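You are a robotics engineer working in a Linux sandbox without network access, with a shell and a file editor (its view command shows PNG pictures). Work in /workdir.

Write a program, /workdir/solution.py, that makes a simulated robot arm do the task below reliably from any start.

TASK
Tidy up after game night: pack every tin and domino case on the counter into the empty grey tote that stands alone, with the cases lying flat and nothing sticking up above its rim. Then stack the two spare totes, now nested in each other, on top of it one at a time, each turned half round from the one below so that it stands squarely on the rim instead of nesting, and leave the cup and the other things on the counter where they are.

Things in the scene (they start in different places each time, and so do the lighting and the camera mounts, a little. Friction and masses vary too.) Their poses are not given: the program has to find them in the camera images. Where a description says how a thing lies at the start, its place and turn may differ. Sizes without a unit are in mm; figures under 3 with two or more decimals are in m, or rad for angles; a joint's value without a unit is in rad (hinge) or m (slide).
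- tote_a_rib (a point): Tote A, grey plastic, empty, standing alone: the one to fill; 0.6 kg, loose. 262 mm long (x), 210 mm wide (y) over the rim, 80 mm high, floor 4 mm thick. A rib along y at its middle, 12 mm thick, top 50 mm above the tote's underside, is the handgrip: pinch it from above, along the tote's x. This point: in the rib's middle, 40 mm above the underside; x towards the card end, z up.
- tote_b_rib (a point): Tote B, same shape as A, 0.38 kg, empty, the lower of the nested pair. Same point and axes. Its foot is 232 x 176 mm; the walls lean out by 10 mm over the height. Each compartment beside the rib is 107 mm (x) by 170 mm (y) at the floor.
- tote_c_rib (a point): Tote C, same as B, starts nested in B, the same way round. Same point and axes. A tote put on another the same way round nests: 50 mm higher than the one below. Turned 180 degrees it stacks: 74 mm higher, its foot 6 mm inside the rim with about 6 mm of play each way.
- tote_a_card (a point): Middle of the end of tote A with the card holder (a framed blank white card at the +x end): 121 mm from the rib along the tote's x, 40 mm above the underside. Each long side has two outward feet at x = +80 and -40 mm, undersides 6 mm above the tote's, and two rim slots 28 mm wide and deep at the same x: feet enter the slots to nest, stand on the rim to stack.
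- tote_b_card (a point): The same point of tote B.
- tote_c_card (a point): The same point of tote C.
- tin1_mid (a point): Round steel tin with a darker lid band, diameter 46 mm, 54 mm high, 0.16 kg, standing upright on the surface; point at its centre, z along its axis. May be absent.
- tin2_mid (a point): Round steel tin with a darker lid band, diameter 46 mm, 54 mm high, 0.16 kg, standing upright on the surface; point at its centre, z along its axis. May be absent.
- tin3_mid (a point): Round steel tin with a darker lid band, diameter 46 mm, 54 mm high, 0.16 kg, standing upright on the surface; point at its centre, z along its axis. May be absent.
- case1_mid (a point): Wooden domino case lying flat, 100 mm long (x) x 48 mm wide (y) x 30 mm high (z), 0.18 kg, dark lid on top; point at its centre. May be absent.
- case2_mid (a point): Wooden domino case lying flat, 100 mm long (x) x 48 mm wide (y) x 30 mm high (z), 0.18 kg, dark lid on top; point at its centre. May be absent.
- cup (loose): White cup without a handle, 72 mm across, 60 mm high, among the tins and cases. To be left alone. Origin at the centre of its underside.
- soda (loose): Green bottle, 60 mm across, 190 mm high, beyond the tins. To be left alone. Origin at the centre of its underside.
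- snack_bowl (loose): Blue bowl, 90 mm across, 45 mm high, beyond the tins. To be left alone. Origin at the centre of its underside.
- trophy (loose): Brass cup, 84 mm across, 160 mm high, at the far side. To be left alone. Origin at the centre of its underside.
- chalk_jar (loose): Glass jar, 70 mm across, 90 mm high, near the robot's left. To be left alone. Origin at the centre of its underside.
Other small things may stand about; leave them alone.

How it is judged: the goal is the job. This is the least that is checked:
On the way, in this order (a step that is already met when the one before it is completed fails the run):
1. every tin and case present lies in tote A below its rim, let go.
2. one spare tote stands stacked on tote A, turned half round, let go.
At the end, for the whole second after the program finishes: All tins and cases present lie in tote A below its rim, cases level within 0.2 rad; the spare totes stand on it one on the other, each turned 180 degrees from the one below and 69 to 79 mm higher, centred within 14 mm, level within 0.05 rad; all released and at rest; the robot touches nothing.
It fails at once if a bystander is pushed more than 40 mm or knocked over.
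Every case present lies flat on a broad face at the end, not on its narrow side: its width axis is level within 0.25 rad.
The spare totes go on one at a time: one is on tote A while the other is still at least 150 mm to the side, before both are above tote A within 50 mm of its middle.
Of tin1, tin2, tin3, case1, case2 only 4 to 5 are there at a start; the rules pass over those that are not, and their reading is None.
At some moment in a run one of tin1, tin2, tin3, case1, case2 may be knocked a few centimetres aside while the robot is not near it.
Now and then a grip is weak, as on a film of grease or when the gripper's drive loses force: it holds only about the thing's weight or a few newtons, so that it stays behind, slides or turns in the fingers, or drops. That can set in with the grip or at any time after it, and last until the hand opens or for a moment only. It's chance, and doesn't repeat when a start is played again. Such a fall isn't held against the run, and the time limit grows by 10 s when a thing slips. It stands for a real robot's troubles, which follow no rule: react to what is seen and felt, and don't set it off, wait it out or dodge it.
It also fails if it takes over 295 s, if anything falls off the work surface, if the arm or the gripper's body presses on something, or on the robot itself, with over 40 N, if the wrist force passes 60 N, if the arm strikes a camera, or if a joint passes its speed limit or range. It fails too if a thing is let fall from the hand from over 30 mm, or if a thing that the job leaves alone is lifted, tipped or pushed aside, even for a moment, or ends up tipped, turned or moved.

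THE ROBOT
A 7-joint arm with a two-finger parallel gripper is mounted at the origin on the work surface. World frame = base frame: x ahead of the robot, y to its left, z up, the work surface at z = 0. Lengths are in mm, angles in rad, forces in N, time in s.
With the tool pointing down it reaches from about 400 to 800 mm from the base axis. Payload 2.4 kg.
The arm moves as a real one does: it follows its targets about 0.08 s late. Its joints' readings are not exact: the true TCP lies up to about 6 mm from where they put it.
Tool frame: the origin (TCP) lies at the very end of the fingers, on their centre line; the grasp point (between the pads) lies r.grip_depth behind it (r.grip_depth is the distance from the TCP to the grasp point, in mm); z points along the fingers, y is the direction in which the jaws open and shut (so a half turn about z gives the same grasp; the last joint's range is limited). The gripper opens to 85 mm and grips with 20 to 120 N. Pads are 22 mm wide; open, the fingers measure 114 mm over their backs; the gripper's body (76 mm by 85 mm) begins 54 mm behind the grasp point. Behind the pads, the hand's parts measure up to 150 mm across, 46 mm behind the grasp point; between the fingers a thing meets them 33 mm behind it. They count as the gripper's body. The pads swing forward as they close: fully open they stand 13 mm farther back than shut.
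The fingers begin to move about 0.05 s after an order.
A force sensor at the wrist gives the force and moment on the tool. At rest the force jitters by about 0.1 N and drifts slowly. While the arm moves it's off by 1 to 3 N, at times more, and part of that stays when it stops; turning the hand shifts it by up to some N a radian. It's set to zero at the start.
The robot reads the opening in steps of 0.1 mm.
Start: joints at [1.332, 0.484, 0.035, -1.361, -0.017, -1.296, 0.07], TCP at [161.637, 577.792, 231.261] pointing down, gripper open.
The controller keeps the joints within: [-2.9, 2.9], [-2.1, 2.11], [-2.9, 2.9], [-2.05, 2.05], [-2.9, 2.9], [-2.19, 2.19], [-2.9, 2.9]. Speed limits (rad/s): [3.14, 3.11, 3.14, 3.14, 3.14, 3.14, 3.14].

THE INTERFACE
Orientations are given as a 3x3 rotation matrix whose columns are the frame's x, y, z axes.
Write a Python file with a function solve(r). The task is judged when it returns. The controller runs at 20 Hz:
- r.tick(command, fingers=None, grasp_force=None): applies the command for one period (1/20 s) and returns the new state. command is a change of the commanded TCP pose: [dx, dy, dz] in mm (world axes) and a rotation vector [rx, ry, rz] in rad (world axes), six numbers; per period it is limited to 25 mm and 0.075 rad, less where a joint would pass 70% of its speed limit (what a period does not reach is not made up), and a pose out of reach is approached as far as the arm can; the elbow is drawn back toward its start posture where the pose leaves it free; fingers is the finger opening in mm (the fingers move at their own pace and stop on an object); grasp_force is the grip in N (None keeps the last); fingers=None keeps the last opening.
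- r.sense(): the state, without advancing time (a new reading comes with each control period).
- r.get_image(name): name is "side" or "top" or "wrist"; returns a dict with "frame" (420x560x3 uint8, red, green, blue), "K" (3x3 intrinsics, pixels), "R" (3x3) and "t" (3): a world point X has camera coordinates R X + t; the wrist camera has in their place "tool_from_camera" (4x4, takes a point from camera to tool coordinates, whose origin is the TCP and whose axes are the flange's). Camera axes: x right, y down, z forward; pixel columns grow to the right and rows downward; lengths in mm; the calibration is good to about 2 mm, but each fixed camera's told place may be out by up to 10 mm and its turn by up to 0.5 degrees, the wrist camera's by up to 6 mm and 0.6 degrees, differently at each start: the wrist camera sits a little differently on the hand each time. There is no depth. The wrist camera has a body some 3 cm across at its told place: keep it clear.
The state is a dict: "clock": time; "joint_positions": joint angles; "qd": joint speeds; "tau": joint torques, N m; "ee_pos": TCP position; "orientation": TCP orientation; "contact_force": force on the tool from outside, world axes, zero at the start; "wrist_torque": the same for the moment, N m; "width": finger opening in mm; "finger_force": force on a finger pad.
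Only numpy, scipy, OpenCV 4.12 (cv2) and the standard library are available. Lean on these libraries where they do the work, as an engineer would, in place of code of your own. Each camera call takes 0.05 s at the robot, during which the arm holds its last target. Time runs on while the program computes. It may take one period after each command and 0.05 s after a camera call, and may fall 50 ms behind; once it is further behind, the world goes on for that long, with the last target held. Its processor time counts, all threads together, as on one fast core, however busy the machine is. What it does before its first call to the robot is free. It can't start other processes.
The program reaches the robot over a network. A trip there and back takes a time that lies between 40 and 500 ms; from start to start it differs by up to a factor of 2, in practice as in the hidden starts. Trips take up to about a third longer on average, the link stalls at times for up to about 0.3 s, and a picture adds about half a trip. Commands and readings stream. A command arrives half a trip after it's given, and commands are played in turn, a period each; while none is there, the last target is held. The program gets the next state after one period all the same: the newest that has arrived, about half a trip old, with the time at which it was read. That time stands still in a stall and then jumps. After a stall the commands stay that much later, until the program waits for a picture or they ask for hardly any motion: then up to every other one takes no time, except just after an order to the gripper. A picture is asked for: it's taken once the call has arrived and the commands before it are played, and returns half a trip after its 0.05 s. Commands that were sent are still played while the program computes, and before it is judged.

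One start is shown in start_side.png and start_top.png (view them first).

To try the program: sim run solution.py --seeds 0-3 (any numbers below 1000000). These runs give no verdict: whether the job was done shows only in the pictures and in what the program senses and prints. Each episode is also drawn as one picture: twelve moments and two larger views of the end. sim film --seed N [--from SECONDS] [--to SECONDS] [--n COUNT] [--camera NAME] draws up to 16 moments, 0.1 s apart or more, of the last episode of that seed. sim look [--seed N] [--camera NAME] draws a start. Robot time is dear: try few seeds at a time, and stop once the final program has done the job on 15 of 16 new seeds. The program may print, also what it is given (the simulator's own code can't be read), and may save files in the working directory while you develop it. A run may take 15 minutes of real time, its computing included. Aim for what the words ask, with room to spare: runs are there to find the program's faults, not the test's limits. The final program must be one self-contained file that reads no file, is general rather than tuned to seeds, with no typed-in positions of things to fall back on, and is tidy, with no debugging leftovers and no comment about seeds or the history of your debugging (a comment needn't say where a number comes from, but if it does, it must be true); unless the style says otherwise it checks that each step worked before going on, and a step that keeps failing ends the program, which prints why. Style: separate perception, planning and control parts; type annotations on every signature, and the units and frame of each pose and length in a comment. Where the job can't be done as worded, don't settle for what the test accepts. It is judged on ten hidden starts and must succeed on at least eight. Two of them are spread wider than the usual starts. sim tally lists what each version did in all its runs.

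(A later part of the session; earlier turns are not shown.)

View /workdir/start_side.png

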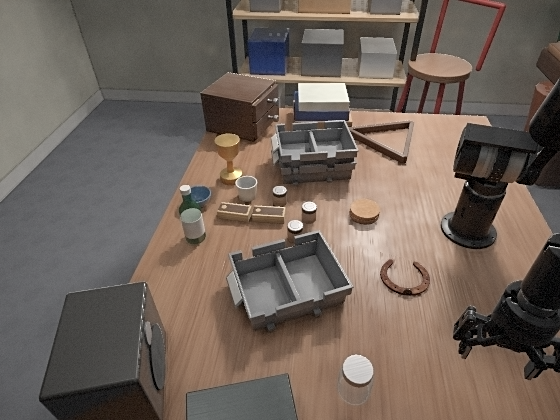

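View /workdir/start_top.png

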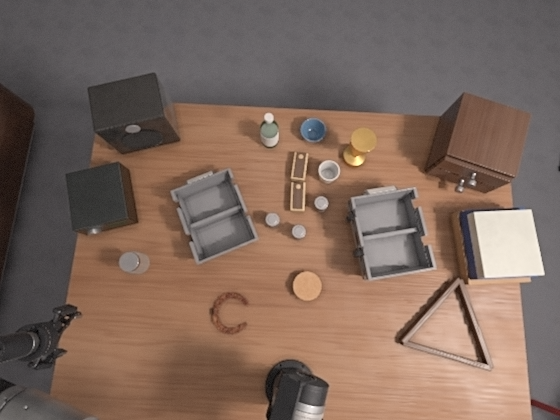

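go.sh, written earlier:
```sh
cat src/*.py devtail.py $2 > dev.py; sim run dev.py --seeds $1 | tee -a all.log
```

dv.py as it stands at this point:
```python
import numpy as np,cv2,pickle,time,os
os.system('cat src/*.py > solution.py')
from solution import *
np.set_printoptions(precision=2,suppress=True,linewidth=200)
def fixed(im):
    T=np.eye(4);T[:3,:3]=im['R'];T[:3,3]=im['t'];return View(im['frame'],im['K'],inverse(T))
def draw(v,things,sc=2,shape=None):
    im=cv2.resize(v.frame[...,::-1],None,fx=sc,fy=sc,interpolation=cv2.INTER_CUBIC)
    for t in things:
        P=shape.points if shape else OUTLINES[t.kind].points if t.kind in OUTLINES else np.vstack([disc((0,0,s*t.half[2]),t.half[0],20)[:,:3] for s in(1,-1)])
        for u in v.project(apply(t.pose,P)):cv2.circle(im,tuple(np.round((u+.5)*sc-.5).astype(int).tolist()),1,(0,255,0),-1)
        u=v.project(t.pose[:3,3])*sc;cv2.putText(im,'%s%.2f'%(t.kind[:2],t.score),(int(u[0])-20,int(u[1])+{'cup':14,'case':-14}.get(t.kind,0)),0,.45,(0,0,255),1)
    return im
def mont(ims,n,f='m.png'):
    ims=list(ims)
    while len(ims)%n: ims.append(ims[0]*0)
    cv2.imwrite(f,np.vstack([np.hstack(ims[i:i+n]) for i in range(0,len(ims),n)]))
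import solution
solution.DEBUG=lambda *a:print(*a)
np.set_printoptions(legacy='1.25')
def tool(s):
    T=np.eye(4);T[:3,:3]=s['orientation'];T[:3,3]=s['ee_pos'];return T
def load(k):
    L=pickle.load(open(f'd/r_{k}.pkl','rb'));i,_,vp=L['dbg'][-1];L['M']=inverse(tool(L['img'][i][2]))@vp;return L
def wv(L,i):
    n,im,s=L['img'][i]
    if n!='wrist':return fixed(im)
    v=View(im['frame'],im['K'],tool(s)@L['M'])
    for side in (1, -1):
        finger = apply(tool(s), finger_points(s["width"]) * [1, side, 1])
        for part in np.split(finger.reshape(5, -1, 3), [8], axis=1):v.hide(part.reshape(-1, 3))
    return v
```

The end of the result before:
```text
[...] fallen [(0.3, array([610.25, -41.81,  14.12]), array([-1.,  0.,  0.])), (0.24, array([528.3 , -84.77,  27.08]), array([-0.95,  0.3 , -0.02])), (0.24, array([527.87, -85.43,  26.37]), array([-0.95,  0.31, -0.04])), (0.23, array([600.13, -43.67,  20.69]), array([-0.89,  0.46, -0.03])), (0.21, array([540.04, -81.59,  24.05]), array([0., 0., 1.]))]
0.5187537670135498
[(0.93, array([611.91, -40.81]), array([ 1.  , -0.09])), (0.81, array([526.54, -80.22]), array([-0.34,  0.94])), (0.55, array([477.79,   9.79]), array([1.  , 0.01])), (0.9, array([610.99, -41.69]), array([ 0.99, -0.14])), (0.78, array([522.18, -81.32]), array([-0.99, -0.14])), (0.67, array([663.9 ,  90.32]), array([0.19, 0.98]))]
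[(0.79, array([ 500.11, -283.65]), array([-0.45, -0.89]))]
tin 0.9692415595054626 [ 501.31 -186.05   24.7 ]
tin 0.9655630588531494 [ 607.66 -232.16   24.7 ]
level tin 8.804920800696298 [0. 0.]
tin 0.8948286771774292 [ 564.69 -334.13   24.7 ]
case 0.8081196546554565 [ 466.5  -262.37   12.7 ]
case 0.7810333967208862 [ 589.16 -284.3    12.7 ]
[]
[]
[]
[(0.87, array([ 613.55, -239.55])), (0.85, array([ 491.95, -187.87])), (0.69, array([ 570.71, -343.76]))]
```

```bash
cd /workdir; python3 - <<'E'
s=open('src/1_percep.py').read()
s=s.replace("for view in views]) - look.least","for view in views])").replace("if thing.score > 0 and","if thing.score > look.least and")
s=s.replace('''    image = sample(view.planes[look.shape.plane], view.project(apply(pose, points)))
''','''    images = [sample(plane, view.project(apply(pose, points))) for plane in view.planes]
    if look.kind == "case" and look is not CASE and np.median(images[GREY] - images[RED] / 2) > 0:
        return 0.0  # not the colour of wood
    image = images[look.shape.plane]
''').replace("paint_lying_tin, 0.62","paint_lying_tin, 0.68")
open('src/1_percep.py','w').write(s)
E
time sh go.sh 4-7
```

```text
seed 4: stopped at 3.91 s: the program stopped with an error, or used up its computing time (3.91 s, 0.72 s of it while the program computed)
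  peaks (forces smoothed over 0.04 s; joint_speed as a share of its limit): {'wrist_N': 1.08, 'joint_speed': 0.19}
  printed:
    Traceback (most recent call last):
      File "/workdir/dev.py", line 1510, in solve
        try:_solve(_R(r))
            ~~~~~~^^^^^^^
      File "/workdir/dev.py", line 1486, in solve
        job.survey()
        ~~~~~~~~~~^^
      File "/workdir/dev.py", line 1133, in survey
        spare, spare_view = self.look_at_tote(self.spare)
                            ~~~~~~~~~~~~~~~~~^^^^^^^^^^^^
      File "/workdir/dev.py", line 1125, in look_at_tote
        if found.score > LEAST_SCORE["tote"]:
                         ^^^^^^^^^^^
    NameError: name 'LEAST_SCORE' is not defined
      3.7 tote img3 0.86 [493.06 293.8  123.07] -2.021 tilt [10.91  6.36]
    KEY 28082
seed 5: stopped at 5.21 s: the program stopped with an error, or used up its computing time (5.21 s, 0.86 s of it while the program computed)
  peaks (forces smoothed over 0.04 s; joint_speed as a share of its limit): {'wrist_N': 1.77, 'joint_speed': 0.19}
  printed:
    Traceback (most recent call last):
      File "/workdir/dev.py", line 1510, in solve
        try:_solve(_R(r))
            ~~~~~~^^^^^^^
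      File "/workdir/dev.py", line 1486, in solve
        job.survey()
        ~~~~~~~~~~^^
      File "/workdir/dev.py", line 1133, in survey
        spare, spare_view = self.look_at_tote(self.spare)
                            ~~~~~~~~~~~~~~~~~^^^^^^^^^^^^
      File "/workdir/dev.py", line 1125, in look_at_tote
        if found.score > LEAST_SCORE["tote"]:
                         ^^^^^^^^^^^
    NameError: name 'LEAST_SCORE' is not defined
      5.0 tote img3 0.88 [ 500.32 -261.68  123.49] -2.706 tilt [10.45  4.79]
    KEY 117506
seed 6: stopped at 3.93 s: the program stopped with an error, or used up its computing time (3.93 s, 0.92 s of it while the program computed)
  peaks (forces smoothed over 0.04 s; joint_speed as a share of its limit): {'wrist_N': 1.57, 'joint_speed': 0.16}
  printed:
    Traceback (most recent call last):
      File "/workdir/dev.py", line 1510, in solve
        try:_solve(_R(r))
            ~~~~~~^^^^^^^
      File "/workdir/dev.py", line 1486, in solve
        job.survey()
        ~~~~~~~~~~^^
      File "/workdir/dev.py", line 1133, in survey
        spare, spare_view = self.look_at_tote(self.spare)
                            ~~~~~~~~~~~~~~~~~^^^^^^^^^^^^
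      File "/workdir/dev.py", line 1125, in look_at_tote
        if found.score > LEAST_SCORE["tote"]:
                         ^^^^^^^^^^^
    NameError: name 'LEAST_SCORE' is not defined
      3.7 tote img3 0.87 [507.5  328.41 123.92] -0.829 tilt [-2.13 -0.41]
    KEY 44324
seed 7: stopped at 5.23 s: the program stopped with an error, or used up its computing time (5.23 s, 0.89 s of it while the program computed)
  peaks (forces smoothed over 0.04 s; joint_speed as a share of its limit): {'wrist_N': 1.42, 'joint_speed': 0.2}
  printed:
    Traceback (most recent call last):
      File "/workdir/dev.py", line 1510, in solve
        try:_solve(_R(r))
            ~~~~~~^^^^^^^
      File "/workdir/dev.py", line 1486, in solve
        job.survey()
        ~~~~~~~~~~^^
      File "/workdir/dev.py", line 1133, in survey
        spare, spare_view = self.look_at_tote(self.spare)
                            ~~~~~~~~~~~~~~~~~^^^^^^^^^^^^
      File "/workdir/dev.py", line 1125, in look_at_tote
        if found.score > LEAST_SCORE["tote"]:
                         ^^^^^^^^^^^
    NameError: name 'LEAST_SCORE' is not defined
      4.9 tote img3 0.85 [ 501.38 -243.84  124.11] 2.135 tilt [12.8  -2.52]
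    KEY 17989
seed 4 drawn, picture: /workdir/pics/film_22_4.png
seed 5 drawn, picture: /workdir/pics/film_22_5.png
seed 6 drawn, picture: /workdir/pics/film_22_6.png
seed 7 drawn, picture: /workdir/pics/film_22_7.png
4 run

real	0m13.428s
user	0m0.060s
sys	0m0.011s
```

```bash
cd /workdir; sed -i 's/LEAST_SCORE\["tote"\]/TOTE_SCORE/' src/4_task.py; grep -q '^RIB_GAP' src/2_plan.py || sed -i 's/^RIB_GRIP_Z = .*/&\nRIB_GAP = 28.0           # mm of finger opening beyond the rib/' src/2_plan.py
cat > chk.py <<'E'
import ast,builtins,collections,os
os.system('cat src/*.py > solution.py')
t=ast.parse(open('solution.py').read());d=set(dir(builtins));u=set()
for n in ast.walk(t):
    if isinstance(n,ast.Name):(u if isinstance(n.ctx,ast.Load) else d).add(n.id)
    elif isinstance(n,(ast.FunctionDef,ast.ClassDef)):d.add(n.name)
    elif isinstance(n,ast.arg):d.add(n.arg)
    elif isinstance(n,ast.alias):d.add(n.asname or n.name)
    elif isinstance(n,ast.ExceptHandler):d.add(n.name)
at={n.attr for n in ast.walk(t) if isinstance(n,ast.Attribute)}
print('undefined',u-d,'unused',d-u-at-set(dir(builtins)),'dups',[k for k,v in collections.Counter(n.name for n in t.body if hasattr(n,'name')).items() if v>1])
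E
python3 chk.py; wc -l src/*; time sh go.sh 4-7
```

```text
undefined {'DEBUG'} unused {None, '__init__', '_', 'annotations', 'solve'} dups []
  160 src/0_head.py
  478 src/1_percep.py
  242 src/2_plan.py
  164 src/3_control.py
  448 src/4_task.py
 1492 total
seed 4: ran (131.07 s, 5.37 s of it while the program computed)
  peaks (forces smoothed over 0.04 s; joint_speed as a share of its limit): {'wrist_N': 26.08, 'joint_speed': 0.39}
  printed:
      3.7 tote img3 0.86 [493.01 293.86 123.07] -2.021 tilt [10.33  6.85]
      6.8 tote img4 0.84 [ 559.75 -286.67   72.77] -0.501 tilt [ -0.89 -11.29]
      10.8 tote img5 0.87 [ 561.04 -285.61   72.71] -0.501 tilt [-11.58   4.76]
      10.8 cal i5 [ 1.48 -2.77 -2.83] [ 0.    0.    0.   -0.01 -2.07 -3.07] [-1.42  0.13  0.77 -1.14  0.14 -0.74] [array([ 560.6 , -286.4 ,   72.77]), array([ 560.22, -285.92,   72.68])]
      11.8 tote img6 0.88 [ 560.27 -285.99   72.8 ] -0.499 tilt [-6.98 -0.73]
      11.8 stock i7 [] [('tin', 0.98, array([448., -30.])), ('tin', 0.96, array([527.,  75.])), ('case', 0.89, array([686.,  72.])), ('case', 0.87, array([ 613., -117.]))]
      12.0 s  0 in the tote, 4 out: moving a case
      15.2 aim i8 [685.52  71.54   7.95] [('case', 0.89, array([692.4 ,  72.76,   7.95]))]
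      15.2 grasp i8 case 6.489 14.0 -0.094 0.0
      18.6 grip i8 47.538 23.166 [ 0.16  1.56 -1.57]
      20.1 held i9 0.747 [1.37 0.99 3.58] 0.147 23.127
      20.2 s  the case has shifted in the fingers
      24.3 held i10 0.856 [-0.33 -0.51  1.72] 0.048 23.906
      28.0 down i10 False [-0.15  0.11 -3.32] [ 2.79  1.43 -2.21]
      30.7 tote img11 0.85 [ 560.38 -285.89   72.43] -0.5 tilt [-5.08 -8.19]
      30.7 stock i12 [('case', 0.83, array([ 61., -25.,  19.]), 0.0)] [('tin', 0.98, array([447., -30.])), ('tin', 0.96, array([527.,  75.])), ('case', 0.87, array([ 613., -116.]))]
      30.9 s  1 in the tote, 3 out: moving a tin
      33.5 aim i13 [447.44 -30.12  19.72] [('tin', 0.99, array([453.99, -31.25,  19.72])), ('cup', 0.82, array([566.89,  -5.26,  22.72]))]
      33.5 grasp i13 tin 23.088 14.0 -1.503 0.0
      37.8 grip i13 45.486 20.797 [ 2.37  2.36 -1.92]
      39.4 held i14 0.895 [ 0.  -0.  -1.5] 0.0 20.798
      42.7 held i15 0.887 [ 0.  -0.  -1.5] 0.0 20.787
      46.2 down i15 True [-0.09  0.02 -1.88] [ 2.39  1.59 -1.46]
      48.9 tote img16 0.85 [ 560.29 -285.9    72.23] -0.5 tilt [-4.45 -8.3 ]
      48.9 stock i17 [('tin', 0.97, array([-58.,  55.,  31.]), 0.0), ('case', 0.83, array([ 61., -25.,  19.]), 0.0)] [('tin', 0.96, array([527.,  75.])), ('case', 0.87, array([ 613., -117.]))]
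      49.2 s  2 in the tote, 2 out: moving a tin
      52.2 aim i18 [526.64  75.13  19.75] [('tin', 0.99, array([532.97,  75.27,  19.75])), ('cup', 0.94, array([565.77,  -4.69,  22.75]))]
      52.2 grasp i18 tin 9.721 14.0 -1.287 0.0
      55.8 grip i18 45.372 21.114 [1.43 2.24 2.36]
      57.4 held i19 0.875 [0. 0. 6.] 0.0 21.836
      61.5 held i20 0.901 [-0.  0.  6.] 0.0 21.87
      64.5 down i20 True [ 0.31 -0.11  4.35] [2.84 1.6  0.42]
      67.1 tote img21 0.85 [ 560.56 -285.53   72.31] -0.499 tilt [-4.45 -7.16]
      67.1 stock i22 [('tin', 0.97, array([59., 55., 31.]), 0.0), ('tin', 0.97, array([-58.,  55.,  31.]), 0.0), ('case', 0.81, array([ 61., -25.,  19.]), 0.0)] [('case', 0.87, array([ 613., -117.]))]
      67.2 s  3 in the tote, 1 out: moving a case
      71.1 aim i23 [ 612.77 -116.54    7.53] [('case', 0.88, array([ 620.38, -116.68,    7.53]))]
      71.1 grasp i23 case 5.554 14.0 0.161 0.0
      75.0 grip i23 47.538 23.534 [-1.84  2.35  5.23]
      76.6 held i24 0.747 [2.14 0.74 3.08] 0.141 22.635
      77.0 s  the case has shifted in the fingers
      79.8 held i25 0.81 [-1.65 -1.15  2.68] 0.027 22.674
      83.5 down i25 False [ 0.21 -0.19 -3.64] [ 0.04  0.34 -2.13]
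      86.0 tote img26 0.89 [ 560.33 -286.22   72.83] -0.498 tilt [-7.43  0.41]
      86.0 stock i27 [('tin', 0.98, array([-58.,  55.,  31.]), 0.0), ('tin', 0.96, array([59., 55., 31.]), 0.0), ('case', 0.81, array([ 61., -25.,  19.]), 0.0), ('case', 0.9, array([-60., -28.,  19.]), 0.0)] []
      86.2 s  stacking the first spare tote
      90.0 tote img28 0.86 [492.64 294.85 122.76] -2.023 tilt [14.59  5.65]
      90.0 seat i28 [-337.19  478.04   49.93] 1.617
      93.7 grip i28 11.628 32.377 [ 1.08  2.29 -1.86]
      100.1 over i30 0 32.018
      104.3 down i30 True [-0.03 -0.27 -0.87] [-4.74  8.27 24.59]
      107.1 tote img31 0.8 [ 560.89 -286.67  146.21] 2.648 tilt [  1.73 -13.95]
      107.1 seat i31 [ 0.7  -0.13 73.38] 0.005
     107.4 s  stacking the second spare tote
      110.5 tote img32 0.87 [491.31 295.06  72.87] -2.023 tilt [10.03  2.75]
      110.5 seat i32 [ 336.91 -479.32  -73.34] -1.53
      114.8 grip i32 11.628 31.696 [-1.08  1.14  4.48]
      122.7 over i34 0 30.396
      126.7 down i34 True [ 0.2  -0.26 -0.17] [-4.62  3.84 19.8 ]
      129.4 tote img35 0.87 [ 562.49 -285.62  220.77] -0.486 tilt [-5.15 -1.71]
      129.4 seat i35 [-0.92 -1.69 74.56] 0.008
     129.6 s  done: 4 items packed, 0 unaccounted for, totes stacked
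    KEY 28082
seed 5: ran (305.52 s, 23.19 s of it while the program computed)
  peaks (forces smoothed over 0.04 s; joint_speed as a share of its limit): {'wrist_N': 10.58, 'joint_speed': 0.36}
  printed:
      4.9 tote img3 0.88 [ 500.33 -261.64  123.52] -2.706 tilt [10.28  4.87]
      8.2 tote img4 0.85 [501.04 369.67  72.87] -0.224 tilt [-5.37  8.4 ]
      12.0 tote img5 0.84 [499.87 367.08  73.39] -0.223 tilt [1.85 2.91]
      12.0 cal i5 [-1.16 -3.72 -1.15] [ 0.    0.    0.   -2.61 -3.36 -1.22] [-1.74  0.04  0.5  -0.69  0.06 -0.49] [array([500.4 , 368.53,  72.87]), array([500.48, 368.23,  73.39])]
      13.1 tote img6 0.84 [500.43 368.04  73.36] -0.223 tilt [1.25 0.93]
      13.1 stock i7 [] [('tin', 0.97, array([458., -50.])), ('tin', 0.97, array([537.,  14.])), ('tin', 0.96, array([588.,  88.])), ('case', 0.9, array([601., -66.])), ('case', 0.9, array([707., -57.]))]
      13.3 s  0 in the tote, 5 out: moving a case
      17.2 aim i8 [601.07 -65.69   8.47] [('case', 0.89, array([602.43, -65.34,   8.47]))]
      17.2 grasp i8 case 12.6 8 0.161 0.0
      20.6 grip i8 47.538 21.982 [ 1.72 -0.55 -1.62]
      22.0 held i9 0.68 [10.05  0.07 -2.15] 0.306 21.967
      22.1 s  the case has shifted in the fingers
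      22.1 s  laying the case on the counter to grip it afresh
      27.4 down i9 True [-0.08  0.29  5.61] [0.18 0.2  8.29]
      31.9 fallen i11 [(0.91, array([439.18, 110.21,   6.45]), array([0., 0., 1.])), (0.89, array([440.58, 110.38,  10.28]), array([0.07, 0.01, 1.  ])), (0.89, array([440.69, 110.48,  10.48]), array([0.07, 0.02, 1.  ])), (0.71, array([447.18, 110.69,  34.24]), array([0., 0., 1.])), (0.68, array([426.03, 110.05,  10.43]), array([0., 0., 1.]))]
      31.9 grasp i11 case 67.124 14.0 -0.245 0.0
      36.5 grip i11 47.652 21.513 [ 1.64 -0.69 -0.56]
      38.1 held i12 0.717 [ 3.65 -0.31 -0.04] 0.182 21.389
      38.3 s  the case has shifted in the fingers
      38.3 s  laying the case on the counter to grip it afresh
      43.5 down i12 False [-0.02  0.07 -3.21] [ 1.56 -0.78 -1.39]
      47.8 fallen i14 [(0.91, array([447.48, 109.88,   5.2 ]), array([0., 0., 1.])), (0.89, array([449.06, 110.17,  10.01]), array([0.08, 0.02, 1.  ])), (0.89, array([449.08, 110.07,  10.02]), array([0.08, 0.01, 1.  ])), (0.73, array([453.95, 110.25,  29.5 ]), array([0., 0., 1.]))]
      47.8 grasp i14 case 59.696 14.0 -0.247 0.0
      52.4 grip i14 47.652 22.01 [ 1.49 -0.46 -1.58]
      53.8 held i15 0.712 [ 3.74 -0.24 -0.71] 0.195 21.998
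      53.9 s  the case has shifted in the fingers
      53.9 s  laying the case on the counter to grip it afresh
      59.3 down i15 False [-0.07  0.01 -3.28] [ 1.51 -0.73 -1.59]
      63.8 fallen i17 [(0.91, array([463.64,  70.33,   6.48]), array([0., 0., 1.])), (0.89, array([465.49,  70.62,  12.42]), array([ 0.12, -0.03,  0.99])), (0.89, array([465.5 ,  71.26,  12.39]), array([0.12, 0.01, 0.99])), (0.72, array([468.28,  74.6 ,  35.86]), array([0., 0., 1.]))]
      67.1 tote img18 0.85 [500.54 368.36  72.79] -0.224 tilt [-3.86  8.41]
      67.1 stock i19 [] [('tin', 0.97, array([458., -50.])), ('tin', 0.97, array([537.,  14.])), ('tin', 0.96, array([588.,  89.])), ('case', 0.91, array([707., -57.])), ('case', 0.91, array([464.,  71.]))]
      67.2 s  0 in the tote, 5 out: moving a case
      70.6 aim i20 [706.56 -56.93   8.25] [('case', 0.9, array([708.3 , -56.14,   8.25])), ('cup', 0.95, array([742.28,  42.87,  23.25]))]
      70.6 grasp i20 case 12.275 14.0 0.269 0.0
      74.0 grip i20 47.538 21.982 [ 1.22 -0.22 -1.71]
      75.5 held i21 0.804 [ 0.94 -0.09  4.76] 0.134 21.978
      75.8 s  the case has shifted in the fingers
      80.4 held i22 0.699 [-2.94  0.05 -4.18] 0.142 21.971
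      80.5 s  the case has shifted in the fingers
      82.9 held i23 0.739 [3.49 0.14 3.05] 0.145 22.013
      83.1 s  the case has shifted in the fingers
      85.5 held i24 0.764 [ 0.   -0.05  0.5 ] 0.004 21.948
      89.3 down i24 False [ 0.02  0.01 -3.57] [ 0.13  0.05 -1.95]
      92.0 tote img25 0.85 [500.99 368.04  72.96] -0.224 tilt [-4.95  7.19]
      92.0 stock i26 [('case', 0.84, array([-62., -29.,  19.]), 0.0)] [('tin', 0.97, array([458., -50.])), ('tin', 0.97, array([537.,  14.])), ('tin', 0.96, array([588.,  89.])), ('case', 0.91, array([464.,  71.]))]
      92.2 s  1 in the tote, 4 out: moving a case
      94.8 aim i27 [464.37  70.67   8.23] [('tin', 0.99, array([538.49,  12.26,  20.23])), ('tin', 0.99, array([457.46, -52.42,  20.23])), ('case', 0.91, array([463.3 ,  69.5 ,   8.23]))]
      94.8 grasp i27 case 37.37 14.0 -0.154 0.0
      98.3 grip i27 47.538 21.432 [ 0.99 -0.5  -1.82]
      100.0 held i28 0.834 [2.92 0.1  1.46] 0.154 21.438
     100.2 s  the case has shifted in the fingers
     100.2 s  laying the case on the counter to grip it afresh
      105.5 down i28 False [-0.17 -0.83 -3.77] [ 1.3  -0.63 -1.44]
      109.8 fallen i30 [(0.91, array([447.64, 109.45,   5.58]), array([0., 0., 1.])), (0.89, array([449.63, 109.8 ,  11.18]), array([0.08, 0.02, 1.  ])), (0.89, array([449.97, 109.87,  12.07]), array([0.1 , 0.02, 1.  ])), (0.86, array([448.53, 107.94,   8.38]), array([ 0.01, -0.19,  0.98])), (0.84, array([452.04, 109.51,  13.84]), array([0., 0., 1.]))]
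      109.8 grasp i30 case 61.387 14.0 -0.247 0.0
      114.6 grip i30 47.652 21.523 [ 1.05 -0.65 -1.36]
      116.0 held i31 0.655 [ 1.87 -0.55  2.03] 0.181 21.524
     116.2 s  the case has shifted in the fingers
     116.2 s  laying the case on the counter to grip it afresh
      121.4 down i31 False [-0.21 -0.1  -3.27] [ 1.75 -0.5  -1.57]
      125.7 fallen i33 [(0.91, array([448.47, 109.58,   5.42]), array([0., 0., 1.])), (0.9, array([449.05, 109.26,   5.01]), array([0., 0., 1.])), (0.89, array([450.59, 110.44,  11.23]), array([0.1 , 0.05, 0.99])), (0.89, array([450.17, 109.27,   9.97]), array([ 0.08, -0.01,  1.  ]))]
      125.7 grasp i33 case 60.667 14.0 -0.247 0.0
      130.4 grip i33 47.652 21.231 [ 1.45 -0.69 -1.74]
      131.8 held i34 0.707 [ 4.06 -0.33 -1.  ] 0.195 21.23
     131.9 s  the case has shifted in the fingers
     131.9 s  laying the case on the counter to grip it afresh
      137.2 down i34 False [-0.01  0.15 -3.31] [ 1.53 -0.59 -1.31]
      141.5 fallen i36 [(0.91, array([447.32, 109.79,   5.28]), array([0., 0., 1.])), (0.89, array([449.08, 110.16,  10.22]), array([0.08, 0.02, 1.  ])), (0.89, array([449.32, 110.16,  10.79]), array([0.1 , 0.02, 1.  ])), (0.79, array([453.06, 109.13,  18.31]), array([0., 0., 1.]))]
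      145.2 tote img37 0.85 [500.73 368.26  72.93] -0.224 tilt [-2.95  7.32]
      145.2 stock i38 [('case', 0.84, array([-62., -29.,  19.]), 0.0)] [('tin', 0.97, array([458., -50.])), ('tin', 0.97, array([537.,  14.])), ('tin', 0.96, array([588.,  88.])), ('case', 0.91, array([449., 110.]))]
     145.4 s  1 in the tote, 4 out: moving a case
      148.2 aim i39 [448.73 110.06   8.17] [('tin', 0.99, array([538.37,  11.7 ,  20.17])), ('case', 0.91, array([447.31, 108.96,   8.17]))]
      148.2 grasp i39 case 61.838 14.0 -0.234 0.0
      151.5 grip i39 47.538 21.998 [ 1.14 -0.55 -1.76]
      152.9 held i40 0.852 [2.77 0.12 1.86] 0.155 22.005
     153.1 s  the case has shifted in the fingers
     153.1 s  laying the case on the counter to grip it afresh
      158.3 down i40 False [-0.57 -0.51 -3.43] [ 1.43 -0.37 -1.72]
      162.6 fallen i42 [(0.91, array([447.17, 109.75,   5.97]), array([0., 0., 1.])), (0.89, array([449.36, 109.46,   9.06]), array([0., 0., 1.])), (0.89, array([449.02, 110.15,  10.78]), array([0.08, 0.01, 1.  ])), (0.89, array([449.21, 110.23,  11.36]), array([0.08, 0.02, 1.  ])), (0.68, array([433.52, 109.99,   9.02]), array([0., 0., 1.]))]
      162.6 grasp i42 case 62.11 14.0 -0.247 0.0
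      167.1 grip i42 47.652 22.096 [ 1.27 -0.46 -1.56]
      168.5 held i43 0.692 [ 2.46 -0.41  1.36] 0.18 22.091
     168.6 s  the case has shifted in the fingers
     168.6 s  laying the case on the counter to grip it afresh
      173.9 down i43 False [-0.18 -0.07 -3.28] [ 1.63 -0.48 -1.69]
      178.2 fallen i45 [(0.91, array([448.58, 109.94,   6.01]), array([0., 0., 1.])), (0.89, array([449.67, 110.09,   9.13]), array([0.07, 0.02, 1.  ])), (0.88, array([450.11, 109.14,  10.31]), array([ 0.1 , -0.04,  0.99])), (0.78, array([454.7 , 109.73,  24.15]), array([0., 0., 1.])), (0.68, array([435.09, 109.74,  10.18]), array([0., 0., 1.]))]
      178.2 grasp i45 case 60.764 14.0 -0.242 0.0
      182.8 grip i45 47.652 21.895 [ 1.19 -0.54 -1.38]
      184.3 held i46 0.701 [ 2.8  -0.33  0.74] 0.187 21.886
     184.5 s  the case has shifted in the fingers
     184.5 s  laying the case on the counter to grip it afresh
      189.7 down i46 False [-0.08  0.08 -3.34] [ 1.8  -0.29 -1.44]
      194.3 fallen i48 [(0.91, array([448.36, 110.21,   5.88]), array([0., 0., 1.])), (0.89, array([449.81, 110.04,  10.25]), array([0.08, 0.  , 1.  ])), (0.89, array([449.91, 110.  ,  10.45]), array([0.07, 0.  , 1.  ])), (0.86, array([451.51, 110.26,  12.06]), array([0., 0., 1.])), (0.68, array([434.85, 110.27,   9.98]), array([0., 0., 1.]))]
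      198.1 tote img49 0.85 [500.7  368.32  72.94] -0.223 tilt [-3.55  8.63]
      198.1 stock i50 [('case', 0.85, array([-62., -29.,  19.]), 0.0)] [('tin', 0.97, array([458., -50.])), ('tin', 0.97, array([537.,  14.])), ('tin', 0.96, array([588.,  88.])), ('case', 0.91, array([450., 110.]))]
     198.4 s  1 in the tote, 4 out: moving a case
      201.5 aim i51 [449.65 110.19   8.18] [('tin', 0.99, array([538.33,  11.89,  20.18])), ('case', 0.91, array([447.94, 109.16,   8.18]))]
      201.5 grasp i51 case 61.907 14.0 -0.247 0.0
      205.2 grip i51 47.538 22.107 [ 1.36 -0.3  -0.98]
     205.6 s  the grip is weakening: putting the case back
     205.8 s  the case slipped out of the fingers
      209.6 fallen i53 [(0.91, array([446.65, 110.49,   7.67]), array([0., 0., 1.])), (0.89, array([448.33, 110.4 ,  11.44]), array([ 0.09, -0.01,  1.  ])), (0.89, array([448.48, 110.6 ,  11.71]), array([0.09, 0.01, 1.  ])), (0.81, array([450.99, 109.58,  16.23]), array([0., 0., 1.])), (0.68, array([433.47, 110.57,  11.14]), array([0., 0., 1.]))]
< truncated lines 178-202 >
...2, array([453.38, 110.67,  32.75]), array([0., 0., 1.]))]
      261.6 grasp i65 case 61.943 14.0 -0.246 0.0
      266.1 grip i65 47.652 21.72 [ 1.54 -0.65 -1.79]
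      267.5 held i66 0.724 [ 1.82 -0.29  2.13] 0.172 21.723
     267.7 s  the case has shifted in the fingers
     267.7 s  laying the case on the counter to grip it afresh
      272.9 down i66 False [-0.29 -0.12 -3.64] [ 1.86 -0.63 -1.95]
      277.4 fallen i68 [(0.91, array([447.94, 109.71,   5.12]), array([0., 0., 1.])), (0.89, array([450.04, 110.05,  11.15]), array([0.09, 0.01, 1.  ])), (0.89, array([449.73, 110.29,  10.21]), array([0.06, 0.04, 1.  ])), (0.81, array([454.36, 109.79,  21.57]), array([0., 0., 1.])), (0.68, array([435.21, 110.06,  11.66]), array([0., 0., 1.]))]
      277.4 grasp i68 case 60.995 14.0 -0.243 0.0
      282.2 grip i68 47.652 22.067 [ 1.36 -0.52 -1.81]
      283.7 held i69 0.713 [ 3.57 -0.26 -0.53] 0.195 22.05
     283.9 s  the case has shifted in the fingers
     283.9 s  laying the case on the counter to grip it afresh
      289.1 down i69 False [-0.2   0.05 -3.63] [ 1.25 -0.65 -0.79]
      293.7 fallen i71 [(0.91, array([447.84, 110.06,   5.76]), array([0., 0., 1.])), (0.89, array([448.92, 110.28,  10.26]), array([0.08, 0.01, 1.  ])), (0.89, array([449.  , 110.26,  10.34]), array([0.08, 0.01, 1.  ])), (0.72, array([453.35, 110.73,  33.14]), array([0., 0., 1.])), (0.68, array([434.12, 110.  ,  10.18]), array([0., 0., 1.]))]
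      297.0 tote img72 0.85 [500.64 368.33  72.77] -0.224 tilt [-2.92  8.29]
      297.0 stock i73 [('case', 0.85, array([-62., -29.,  19.]), 0.0)] [('tin', 0.97, array([458., -50.])), ('tin', 0.97, array([537.,  14.])), ('tin', 0.96, array([588.,  88.])), ('case', 0.91, array([449., 110.]))]
     297.1 s  1 in the tote, 4 out: moving a case
      299.9 aim i74 [448.71 110.23   8.08] [('tin', 0.98, array([538.45,  11.72,  20.08])), ('case', 0.91, array([446.97, 109.14,   8.08]))]
      299.9 grasp i74 case 62.828 14.0 -0.246 0.0
      303.2 grip i74 47.538 21.988 [ 1.43 -0.53 -1.9 ]
    giving up: time is up
    KEY 117506
seed 6: ran (130.07 s, 4.59 s of it while the program computed)
  peaks (forces smoothed over 0.04 s; joint_speed as a share of its limit): {'wrist_N': 26.01, 'joint_speed': 0.38}
  printed:
      3.4 tote img3 0.88 [507.4  328.17 123.95] -0.83 tilt [-0.85  0.82]
      6.5 tote img4 0.9 [ 517.49 -363.72   73.51] -0.086 tilt [-6.97 -9.17]
      10.4 tote img5 0.88 [ 516.66 -360.32   73.32] -0.085 tilt [-5.03  3.48]
      10.4 cal i5 [ 2.58 -3.1   5.18] [ 0.01  0.    0.    0.05 -3.2   4.92] [-2.3   0.12  0.04 -2.42  0.12 -0.09] [array([ 517.28, -362.26,   73.46]), array([ 516.85, -361.8 ,   73.29])]
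      11.8 tote img6 0.88 [ 517.02 -361.75   73.19] -0.085 tilt [-7.92  1.62]
      11.8 stock i7 [] [('tin', 0.97, array([559.,  69.])), ('tin', 0.97, array([674., -58.])), ('tin', 0.97, array([688.,  81.])), ('case', 0.89, array([548., -91.]))]
      12.0 s  0 in the tote, 4 out: moving a case
      15.2 aim i8 [547.76 -91.03   8.48] [('case', 0.9, array([546.85, -87.73,   8.48]))]
      15.2 grasp i8 case 26.23 14.0 0.087 0.0
      18.8 grip i8 47.538 22.413 [ 1.25 -2.03 -1.11]
      20.7 held i9 0.806 [-1.7   0.34 -1.54] 0.006 22.34
      23.1 held i10 0.849 [-1.89  0.46 -0.94] 0.011 22.322
      26.5 down i10 True [-0.01 -1.18  0.47] [-4.8   2.66 27.12]
      29.3 tote img11 0.91 [ 517.23 -361.57   73.54] -0.085 tilt [-5.4 -5. ]
      29.3 stock i12 [('case', 0.86, array([-59., -31.,  19.]), 0.0)] [('tin', 0.97, array([559.,  69.])), ('tin', 0.97, array([688.,   2.])), ('tin', 0.97, array([688.,  81.]))]
      29.5 s  1 in the tote, 3 out: moving a tin
      32.6 aim i13 [558.98  69.19  20.78] [('tin', 0.99, array([560.05,  72.78,  20.78])), ('tin', 0.99, array([689.43,  83.37,  20.78]))]
      32.6 grasp i13 tin 46.755 14.0 -1.176 0.0
      36.0 grip i13 45.372 20.914 [-0.5  -3.37  0.27]
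      37.6 held i14 0.894 [-0.   0.  -1.5] 0.0 20.795
      40.4 held i15 0.898 [-0.   0.   1.5] 0.0 20.786
      43.9 down i15 True [ 0.17 -0.99  1.24] [-2.54 -1.95  9.45]
      46.6 tote img16 0.91 [ 517.2  -361.59   73.45] -0.086 tilt [-6.06 -5.84]
      46.6 level i17 tin 8.536 [0. 0.]
      46.6 stock i17 [('tin', 0.99, array([-57.,  54.,  31.]), 0.0), ('case', 0.88, array([-59., -31.,  19.]), 0.0)] [('tin', 0.97, array([688.,   2.])), ('tin', 0.97, array([688.,  81.]))]
      46.8 s  2 in the tote, 2 out: moving a tin
      50.1 aim i18 [687.56   1.71  20.7 ] [('tin', 0.99, array([688.13,   4.7 ,  20.7 ])), ('tin', 0.99, array([688.95,  83.5 ,  20.7 ]))]
      50.1 grasp i18 tin 26.075 14.0 -0.892 0.0
      54.3 grip i18 45.372 20.848 [ 0.29 -3.04 -1.52]
      55.8 held i19 0.904 [ 0. -0.  0.] 0.0 20.841
      59.7 held i20 0.884 [-0.   0.   1.5] 0.0 20.806
      63.1 down i20 True [ 0.35 -0.37 -0.1 ] [-1.55 -3.39  0.93]
      65.6 tote img21 0.91 [ 517.64 -361.3    73.54] -0.085 tilt [-6.63 -5.78]
      65.6 level i22 tin 8.568 [0. 0.]
      65.6 stock i22 [('tin', 0.99, array([-57.,  54.,  31.]), 0.0), ('tin', 0.97, array([59., 42., 31.]), 0.0), ('case', 0.88, array([-59., -31.,  19.]), 0.0)] [('tin', 0.97, array([688.,  81.]))]
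      65.8 s  3 in the tote, 1 out: moving a tin
      69.1 aim i23 [688.    80.56  20.78] [('tin', 0.99, array([689.31,  83.14,  20.78]))]
      69.1 grasp i23 tin 35.411 14.0 -0.955 0.0
      73.0 grip i23 45.372 20.792 [ 0.2  -2.78 -1.73]
      74.3 held i24 0.905 [-0.  0.  0.] 0.0 20.788
      78.9 held i25 0.891 [ 0.  0. -0.] 0.0 20.781
      82.3 down i25 True [ 0.26 -0.34 -0.14] [-1.62 -2.95  3.53]
      84.8 tote img26 0.91 [ 517.28 -361.42   73.36] -0.086 tilt [-6.28 -6.81]
      84.8 level i27 tin 9.195 [0. 0.]
      84.8 level i27 tin 8.431 [0. 0.]
      84.8 stock i27 [('tin', 0.99, array([-57.,  54.,  31.]), 0.0), ('tin', 0.97, array([59., 42., 31.]), 0.0), ('tin', 0.93, array([ 60., -42.,  31.]), 0.0), ('case', 0.88, array([-59., -31.,  19.]), 0.0)] []
      85.0 s  stacking the first spare tote
      88.6 tote img28 0.89 [505.9  327.63 123.64] -0.83 tilt [-2.49 -3.77]
      88.6 seat i28 [-70.55 685.53  50.28] 2.398
      92.4 grip i28 11.514 32.652 [-0.52 -1.59  3.06]
      99.7 over i30 0 31.585
      104.2 down i30 True [ 0.46 -0.62 -0.24] [-1.4  -3.47 -0.31]
      107.1 tote img31 0.87 [ 518.89 -360.94  147.45] 3.059 tilt [ 1.53 -3.47]
      107.1 seat i31 [ 1.56  0.62 74.09] 0.003
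     107.5 s  stacking the second spare tote
      110.6 tote img32 0.89 [506.67 327.09  73.72] -0.829 tilt [-2.3  -2.75]
      110.6 seat i32 [  69.27 -684.65  -73.73] -0.746
      114.7 grip i32 11.628 31.409 [-0.44 -1.44  4.78]
      121.9 over i34 0 30.179
      125.9 down i34 True [-0.01 -0.21 -0.25] [-3.03  1.67  8.  ]
      128.4 tote img35 0.8 [ 519.43 -360.94  220.54] -0.08 tilt [-2.76  3.6 ]
      128.4 seat i35 [-0.54 -0.05 73.08] 0.003
     128.6 s  done: 4 items packed, 0 unaccounted for, totes stacked
    KEY 44324
seed 7: ran (208.07 s, 11.69 s of it while the program computed)
  peaks (forces smoothed over 0.04 s; joint_speed as a share of its limit): {'wrist_N': 26.46, 'joint_speed': 0.36}
  printed:
      4.8 tote img3 0.85 [ 501.4  -243.87  124.08] 2.134 tilt [13.26 -3.33]
      7.8 tote img4 0.82 [540.08 281.06  73.21] -0.432 tilt [ 8.45 10.44]
      12.1 tote img5 0.86 [540.24 280.01  73.85] -0.432 tilt [ 0.4  -3.88]
      12.1 cal i5 [2.51 0.45 2.53] [0.01 0.   0.   0.55 0.37 2.12] [-1.23  0.04 -0.06 -1.81  0.04  0.04] [array([540.13, 280.71,  73.16]), array([540.21, 280.39,  73.79])]
      13.3 tote img6 0.86 [540.1  280.68  73.6 ] -0.432 tilt [3.48 2.89]
      13.3 stock i7 [] [('tin', 0.98, array([544., -42.])), ('tin', 0.98, array([443., 102.])), ('tin', 0.98, array([655., -74.])), ('case', 0.83, array([696.,  45.])), ('case', 0.81, array([591.,  55.]))]
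      13.4 s  0 in the tote, 5 out: moving a case
      17.6 aim i8 [696.42  45.44   8.79] [('tin', 0.98, array([655.34, -73.28,  20.79])), ('case', 0.88, array([694.77,  47.18,   8.79]))]
      17.6 grasp i8 case 36.707 14.0 -0.346 0.0
      21.0 grip i8 47.538 23.104 [-0.5  -1.48 -1.4 ]
      22.4 held i9 0.845 [-2.1   0.13 -0.59] 0.029 23.104
      25.2 held i10 0.858 [-1.86  0.14 -0.35] 0.019 23.08
      28.5 down i10 True [0.28 0.02 0.85] [-3.66 -1.89 13.31]
      32.0 tote img11 0.83 [539.96 280.65  73.04] -0.432 tilt [5.21 5.41]
      32.0 stock i12 [('case', 0.76, array([60.,  2., 19.]), 0.0)] [('tin', 0.98, array([544., -42.])), ('tin', 0.98, array([654., -74.])), ('tin', 0.98, array([396.,  78.])), ('case', 0.8, array([591.,  54.]))]
      32.1 s  1 in the tote, 4 out: moving a case
      34.9 aim i13 [591.23  54.39   8.46] [('case', 0.87, array([589.55,  55.47,   8.46]))]
      34.9 grasp i13 case 11.43 14.0 -0.157 0.0
      38.3 grip i13 47.538 22.242 [-0.28 -1.48 -1.34]
      38.9 s  the grip is weakening: putting the case back
      38.9 s  the case slipped out of the fingers
      42.7 fallen i15 [(0.87, array([588.55,  56.31,   5.29]), array([0., 0., 1.])), (0.85, array([589.38,  56.5 ,   7.98]), array([0.05, 0.01, 1.  ]))]
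      42.7 grasp i15 case 10.426 14.0 -0.147 0.0
      47.6 grip i15 47.652 22.385 [-0.   -1.27 -1.95]
      49.0 held i16 0.813 [-1.64  0.11 -4.73] 0.016 22.355
      52.8 held i17 0.736 [-1.48  0.16 -5.27] 0.012 22.356
      56.5 down i17 True [ 0.18  0.08 -3.2 ] [-1.39 -0.85  5.74]
      59.2 tote img18 0.85 [540.43 280.37  73.32] -0.432 tilt [4.11 5.1 ]
      59.2 stock i19 [('case', 0.79, array([-61., -26.,  19.]), 0.0), ('case', 0.75, array([61.,  2., 19.]), 0.0)] [('tin', 0.98, array([544., -42.])), ('tin', 0.98, array([654., -74.])), ('tin', 0.98, array([396.,  78.]))]
      59.4 s  2 in the tote, 3 out: moving a tin
      62.7 aim i20 [654.44 -74.02  20.75] [('tin', 0.99, array([654.69, -72.95,  20.75])), ('cup', 0.93, array([ 711.07, -173.87,   23.75]))]
      62.7 grasp i20 tin 24.133 14.0 0.635 0.0
      66.4 grip i20 45.372 20.759 [ 0.02 -1.09 -2.09]
      67.8 held i21 0.89 [-0. -0.  0.] 0.0 20.771
      70.8 held i22 0.714 [ 0.  -0.   1.5] 0.0 20.762
      74.0 down i22 True [0.13 0.75 1.04] [-0.59 -0.72  4.73]
      76.5 tote img23 0.85 [540.33 280.46  73.33] -0.432 tilt [4.18 5.12]
      76.5 stock i24 [('tin', 0.96, array([-59.,  56.,  31.]), 0.0), ('case', 0.79, array([-61., -26.,  19.]), 0.0), ('case', 0.75, array([61.,  2., 19.]), 0.0)] [('tin', 0.98, array([544., -42.])), ('tin', 0.98, array([396.,  78.]))]
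      76.7 s  3 in the tote, 2 out: moving a tin
      79.2 aim i25 [395.86  78.12  20.62] [('tin', 0.99, array([395.76,  79.96,  20.62]))]
      79.2 grasp i25 tin 75.472 14.0 0.686 0.0
      82.6 grip i25 45.372 20.635 [ 0.25 -0.6  -1.13]
      84.1 held i26 0.888 [ 0. -0. -3.] 0.0 20.766
      86.5 held i27 0.517 [0.  0.  1.5] 0.0 20.762
      90.2 down i27 True [ 0.92  0.61 -1.26] [-1.36 -1.17  5.47]
      93.0 tote img28 0.85 [540.31 280.42  73.34] -0.432 tilt [3.93 5.23]
      93.0 stock i29 [('tin', 0.98, array([59., 57., 31.]), 0.0), ('tin', 0.96, array([-59.,  56.,  31.]), 0.0), ('case', 0.79, array([-61., -26.,  19.]), 0.0)] [('tin', 0.98, array([544., -42.]))]
      97.5 fallen i32 [(0.8, array([478.  , 284.18,  18.93]), array([ 0.,  0., -1.])), (0.79, array([482.95, 288.66,  39.76]), array([-0.26,  0.07, -0.96]))]
      102.0 fallen i34 []
     102.2 s  a case is nowhere to be seen: going on without it
     102.2 s  3 in the tote, 1 out: moving a tin
      104.7 aim i35 [543.82 -41.75  20.76] [('tin', 0.99, array([543.71, -40.37,  20.76]))]
      104.7 grasp i35 tin 1.416 14.0 0.809 0.0
      110.9 grip i35 45.372 20.923 [ 0.3  -0.09  6.83]
      112.4 held i36 0.792 [-0. -0. -0.] 0.0 20.781
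      114.7 held i37 0.902 [ 0.   0.  -1.5] 0.0 20.764
      117.5 down i37 True [ 0.47  0.15 28.56] [-0.17 -0.31 -2.06]
     117.5 s  the tin met something on its way in
      118.8 held i38 0.847 [ 0. -0. -6.] 0.0 22.346
     119.0 s  laying the tin on the counter to grip it afresh
      124.6 down i38 True [0.45 0.07 0.86] [-2.36  1.47 16.7 ]
      128.3 fallen i40 [(0.99, array([526.52,  22.73,  23.55]), array([0., 0., 1.])), (0.99, array([526.7 ,  23.06,  24.54]), array([0., 0., 1.])), (0.96, array([520.97,  21.35,  22.05]), array([-0.21, -0.05,  0.98])), (0.96, array([526.3 ,  23.43,  26.15]), array([-0.03,  0.02,  1.  ])), (0.9, array([533.67,  22.86,  36.12]), array([-1.,  0.,  0.]))]
      128.3 grasp i40 tin 50.873 14.0 0.831 0.0
      132.4 grip i40 45.372 20.498 [ 0.12 -1.19  0.86]
      133.8 held i41 0.902 [-0. -0.  0.] 0.0 20.766
      135.7 held i42 0.902 [ 0.  0. -0.] 0.0 20.755
      138.4 down i42 True [ 0.74  0.04 30.47] [ 0.14 -0.58 -1.92]
     138.4 s  the tin met something on its way in
      140.1 held i43 0.881 [-0. -0. -3.] 0.0 21.98
     140.3 s  laying the tin on the counter to grip it afresh
      145.6 down i43 True [0.35 0.   2.98] [-1.78  0.17  9.04]
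      149.2 fallen i45 [(0.99, array([526.31,  23.15,  24.05]), array([0., 0., 1.])), (0.99, array([526.36,  23.2 ,  24.41]), array([0., 0., 1.])), (0.96, array([525.18,  22.79,  24.53]), array([-0.04, -0.02,  1.  ])), (0.96, array([525.89,  22.76,  26.7 ]), array([-0.03, -0.04,  1.  ])), (0.91, array([531.85,  26.  ,  30.32]), array([-1.,  0.,  0.]))]
      149.2 grasp i45 tin 52.643 14.0 0.74 0.0
      153.2 grip i45 45.372 20.739 [ 0.14 -0.93 -2.16]
      154.6 held i46 0.903 [ 0.   0.  -1.5] 0.0 20.756
      157.9 held i47 0.902 [ 0.  -0.  -1.5] 0.0 20.77
      161.1 down i47 True [0.58 0.29 2.55] [-0.69 -0.18  4.96]
      163.5 tote img48 0.86 [540.59 279.84  73.26] -0.432 tilt [3.3  4.81]
      163.5 stock i49 [('tin', 0.98, array([59., 57., 31.]), 0.0), ('tin', 0.97, array([-59.,  56.,  31.]), 0.0), ('tin', 0.96, array([ 59., -42.,  31.]), 0.0), ('case', 0.79, array([-61., -26.,  19.]), 0.0)] []
     163.7 s  stacking the first spare tote
      166.8 tote img50 0.85 [ 501.01 -244.13  123.95] 2.135 tilt [ 7.88 -5.55]
      166.8 seat i50 [ 183.59 -492.35   50.7 ] -0.574
      170.6 grip i50 11.628 30.832 [ 0.48 -0.86 -1.22]
      176.2 over i52 0 30.438
      180.8 down i52 True [-0.73 -0.12 -1.24] [ 0.08  0.27 -2.59]
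      183.4 tote img53 0.82 [540.35 279.03 147.14] 2.717 tilt [11.09  1.26]
      183.4 seat i53 [ 0.13 -0.83 73.88] 0.007
     183.6 s  stacking the second spare tote
      187.7 tote img54 0.86 [ 500.28 -244.17   74.17] 2.136 tilt [ 7.56 -4.98]
      187.7 seat i54 [-179.13  493.21  -72.97] 2.56
      191.5 grip i54 11.628 30.387 [-1.77 -0.3  -0.1 ]
      200.4 over i56 0 36.795
      203.9 down i56 True [0.12 0.25 6.84] [-1.94 -1.34  6.51]
      206.4 tote img57 0.81 [542.46 282.12 220.85] -0.417 tilt [3.72 4.58]
      206.4 seat i57 [-0.65 -3.69 73.71] 0.008
     206.5 s  done: 4 items packed, 1 unaccounted for, totes stacked
    KEY 17989
seed 4 drawn, picture: /workdir/pics/film_26_4.png
seed 5 drawn, picture: /workdir/pics/film_26_5.png
seed 6 drawn, picture: /workdir/pics/film_26_6.png
seed 7 drawn, picture: /workdir/pics/film_26_7.png
4 run

real	7m0.810s
user	0m0.047s
sys	0m0.014s
```

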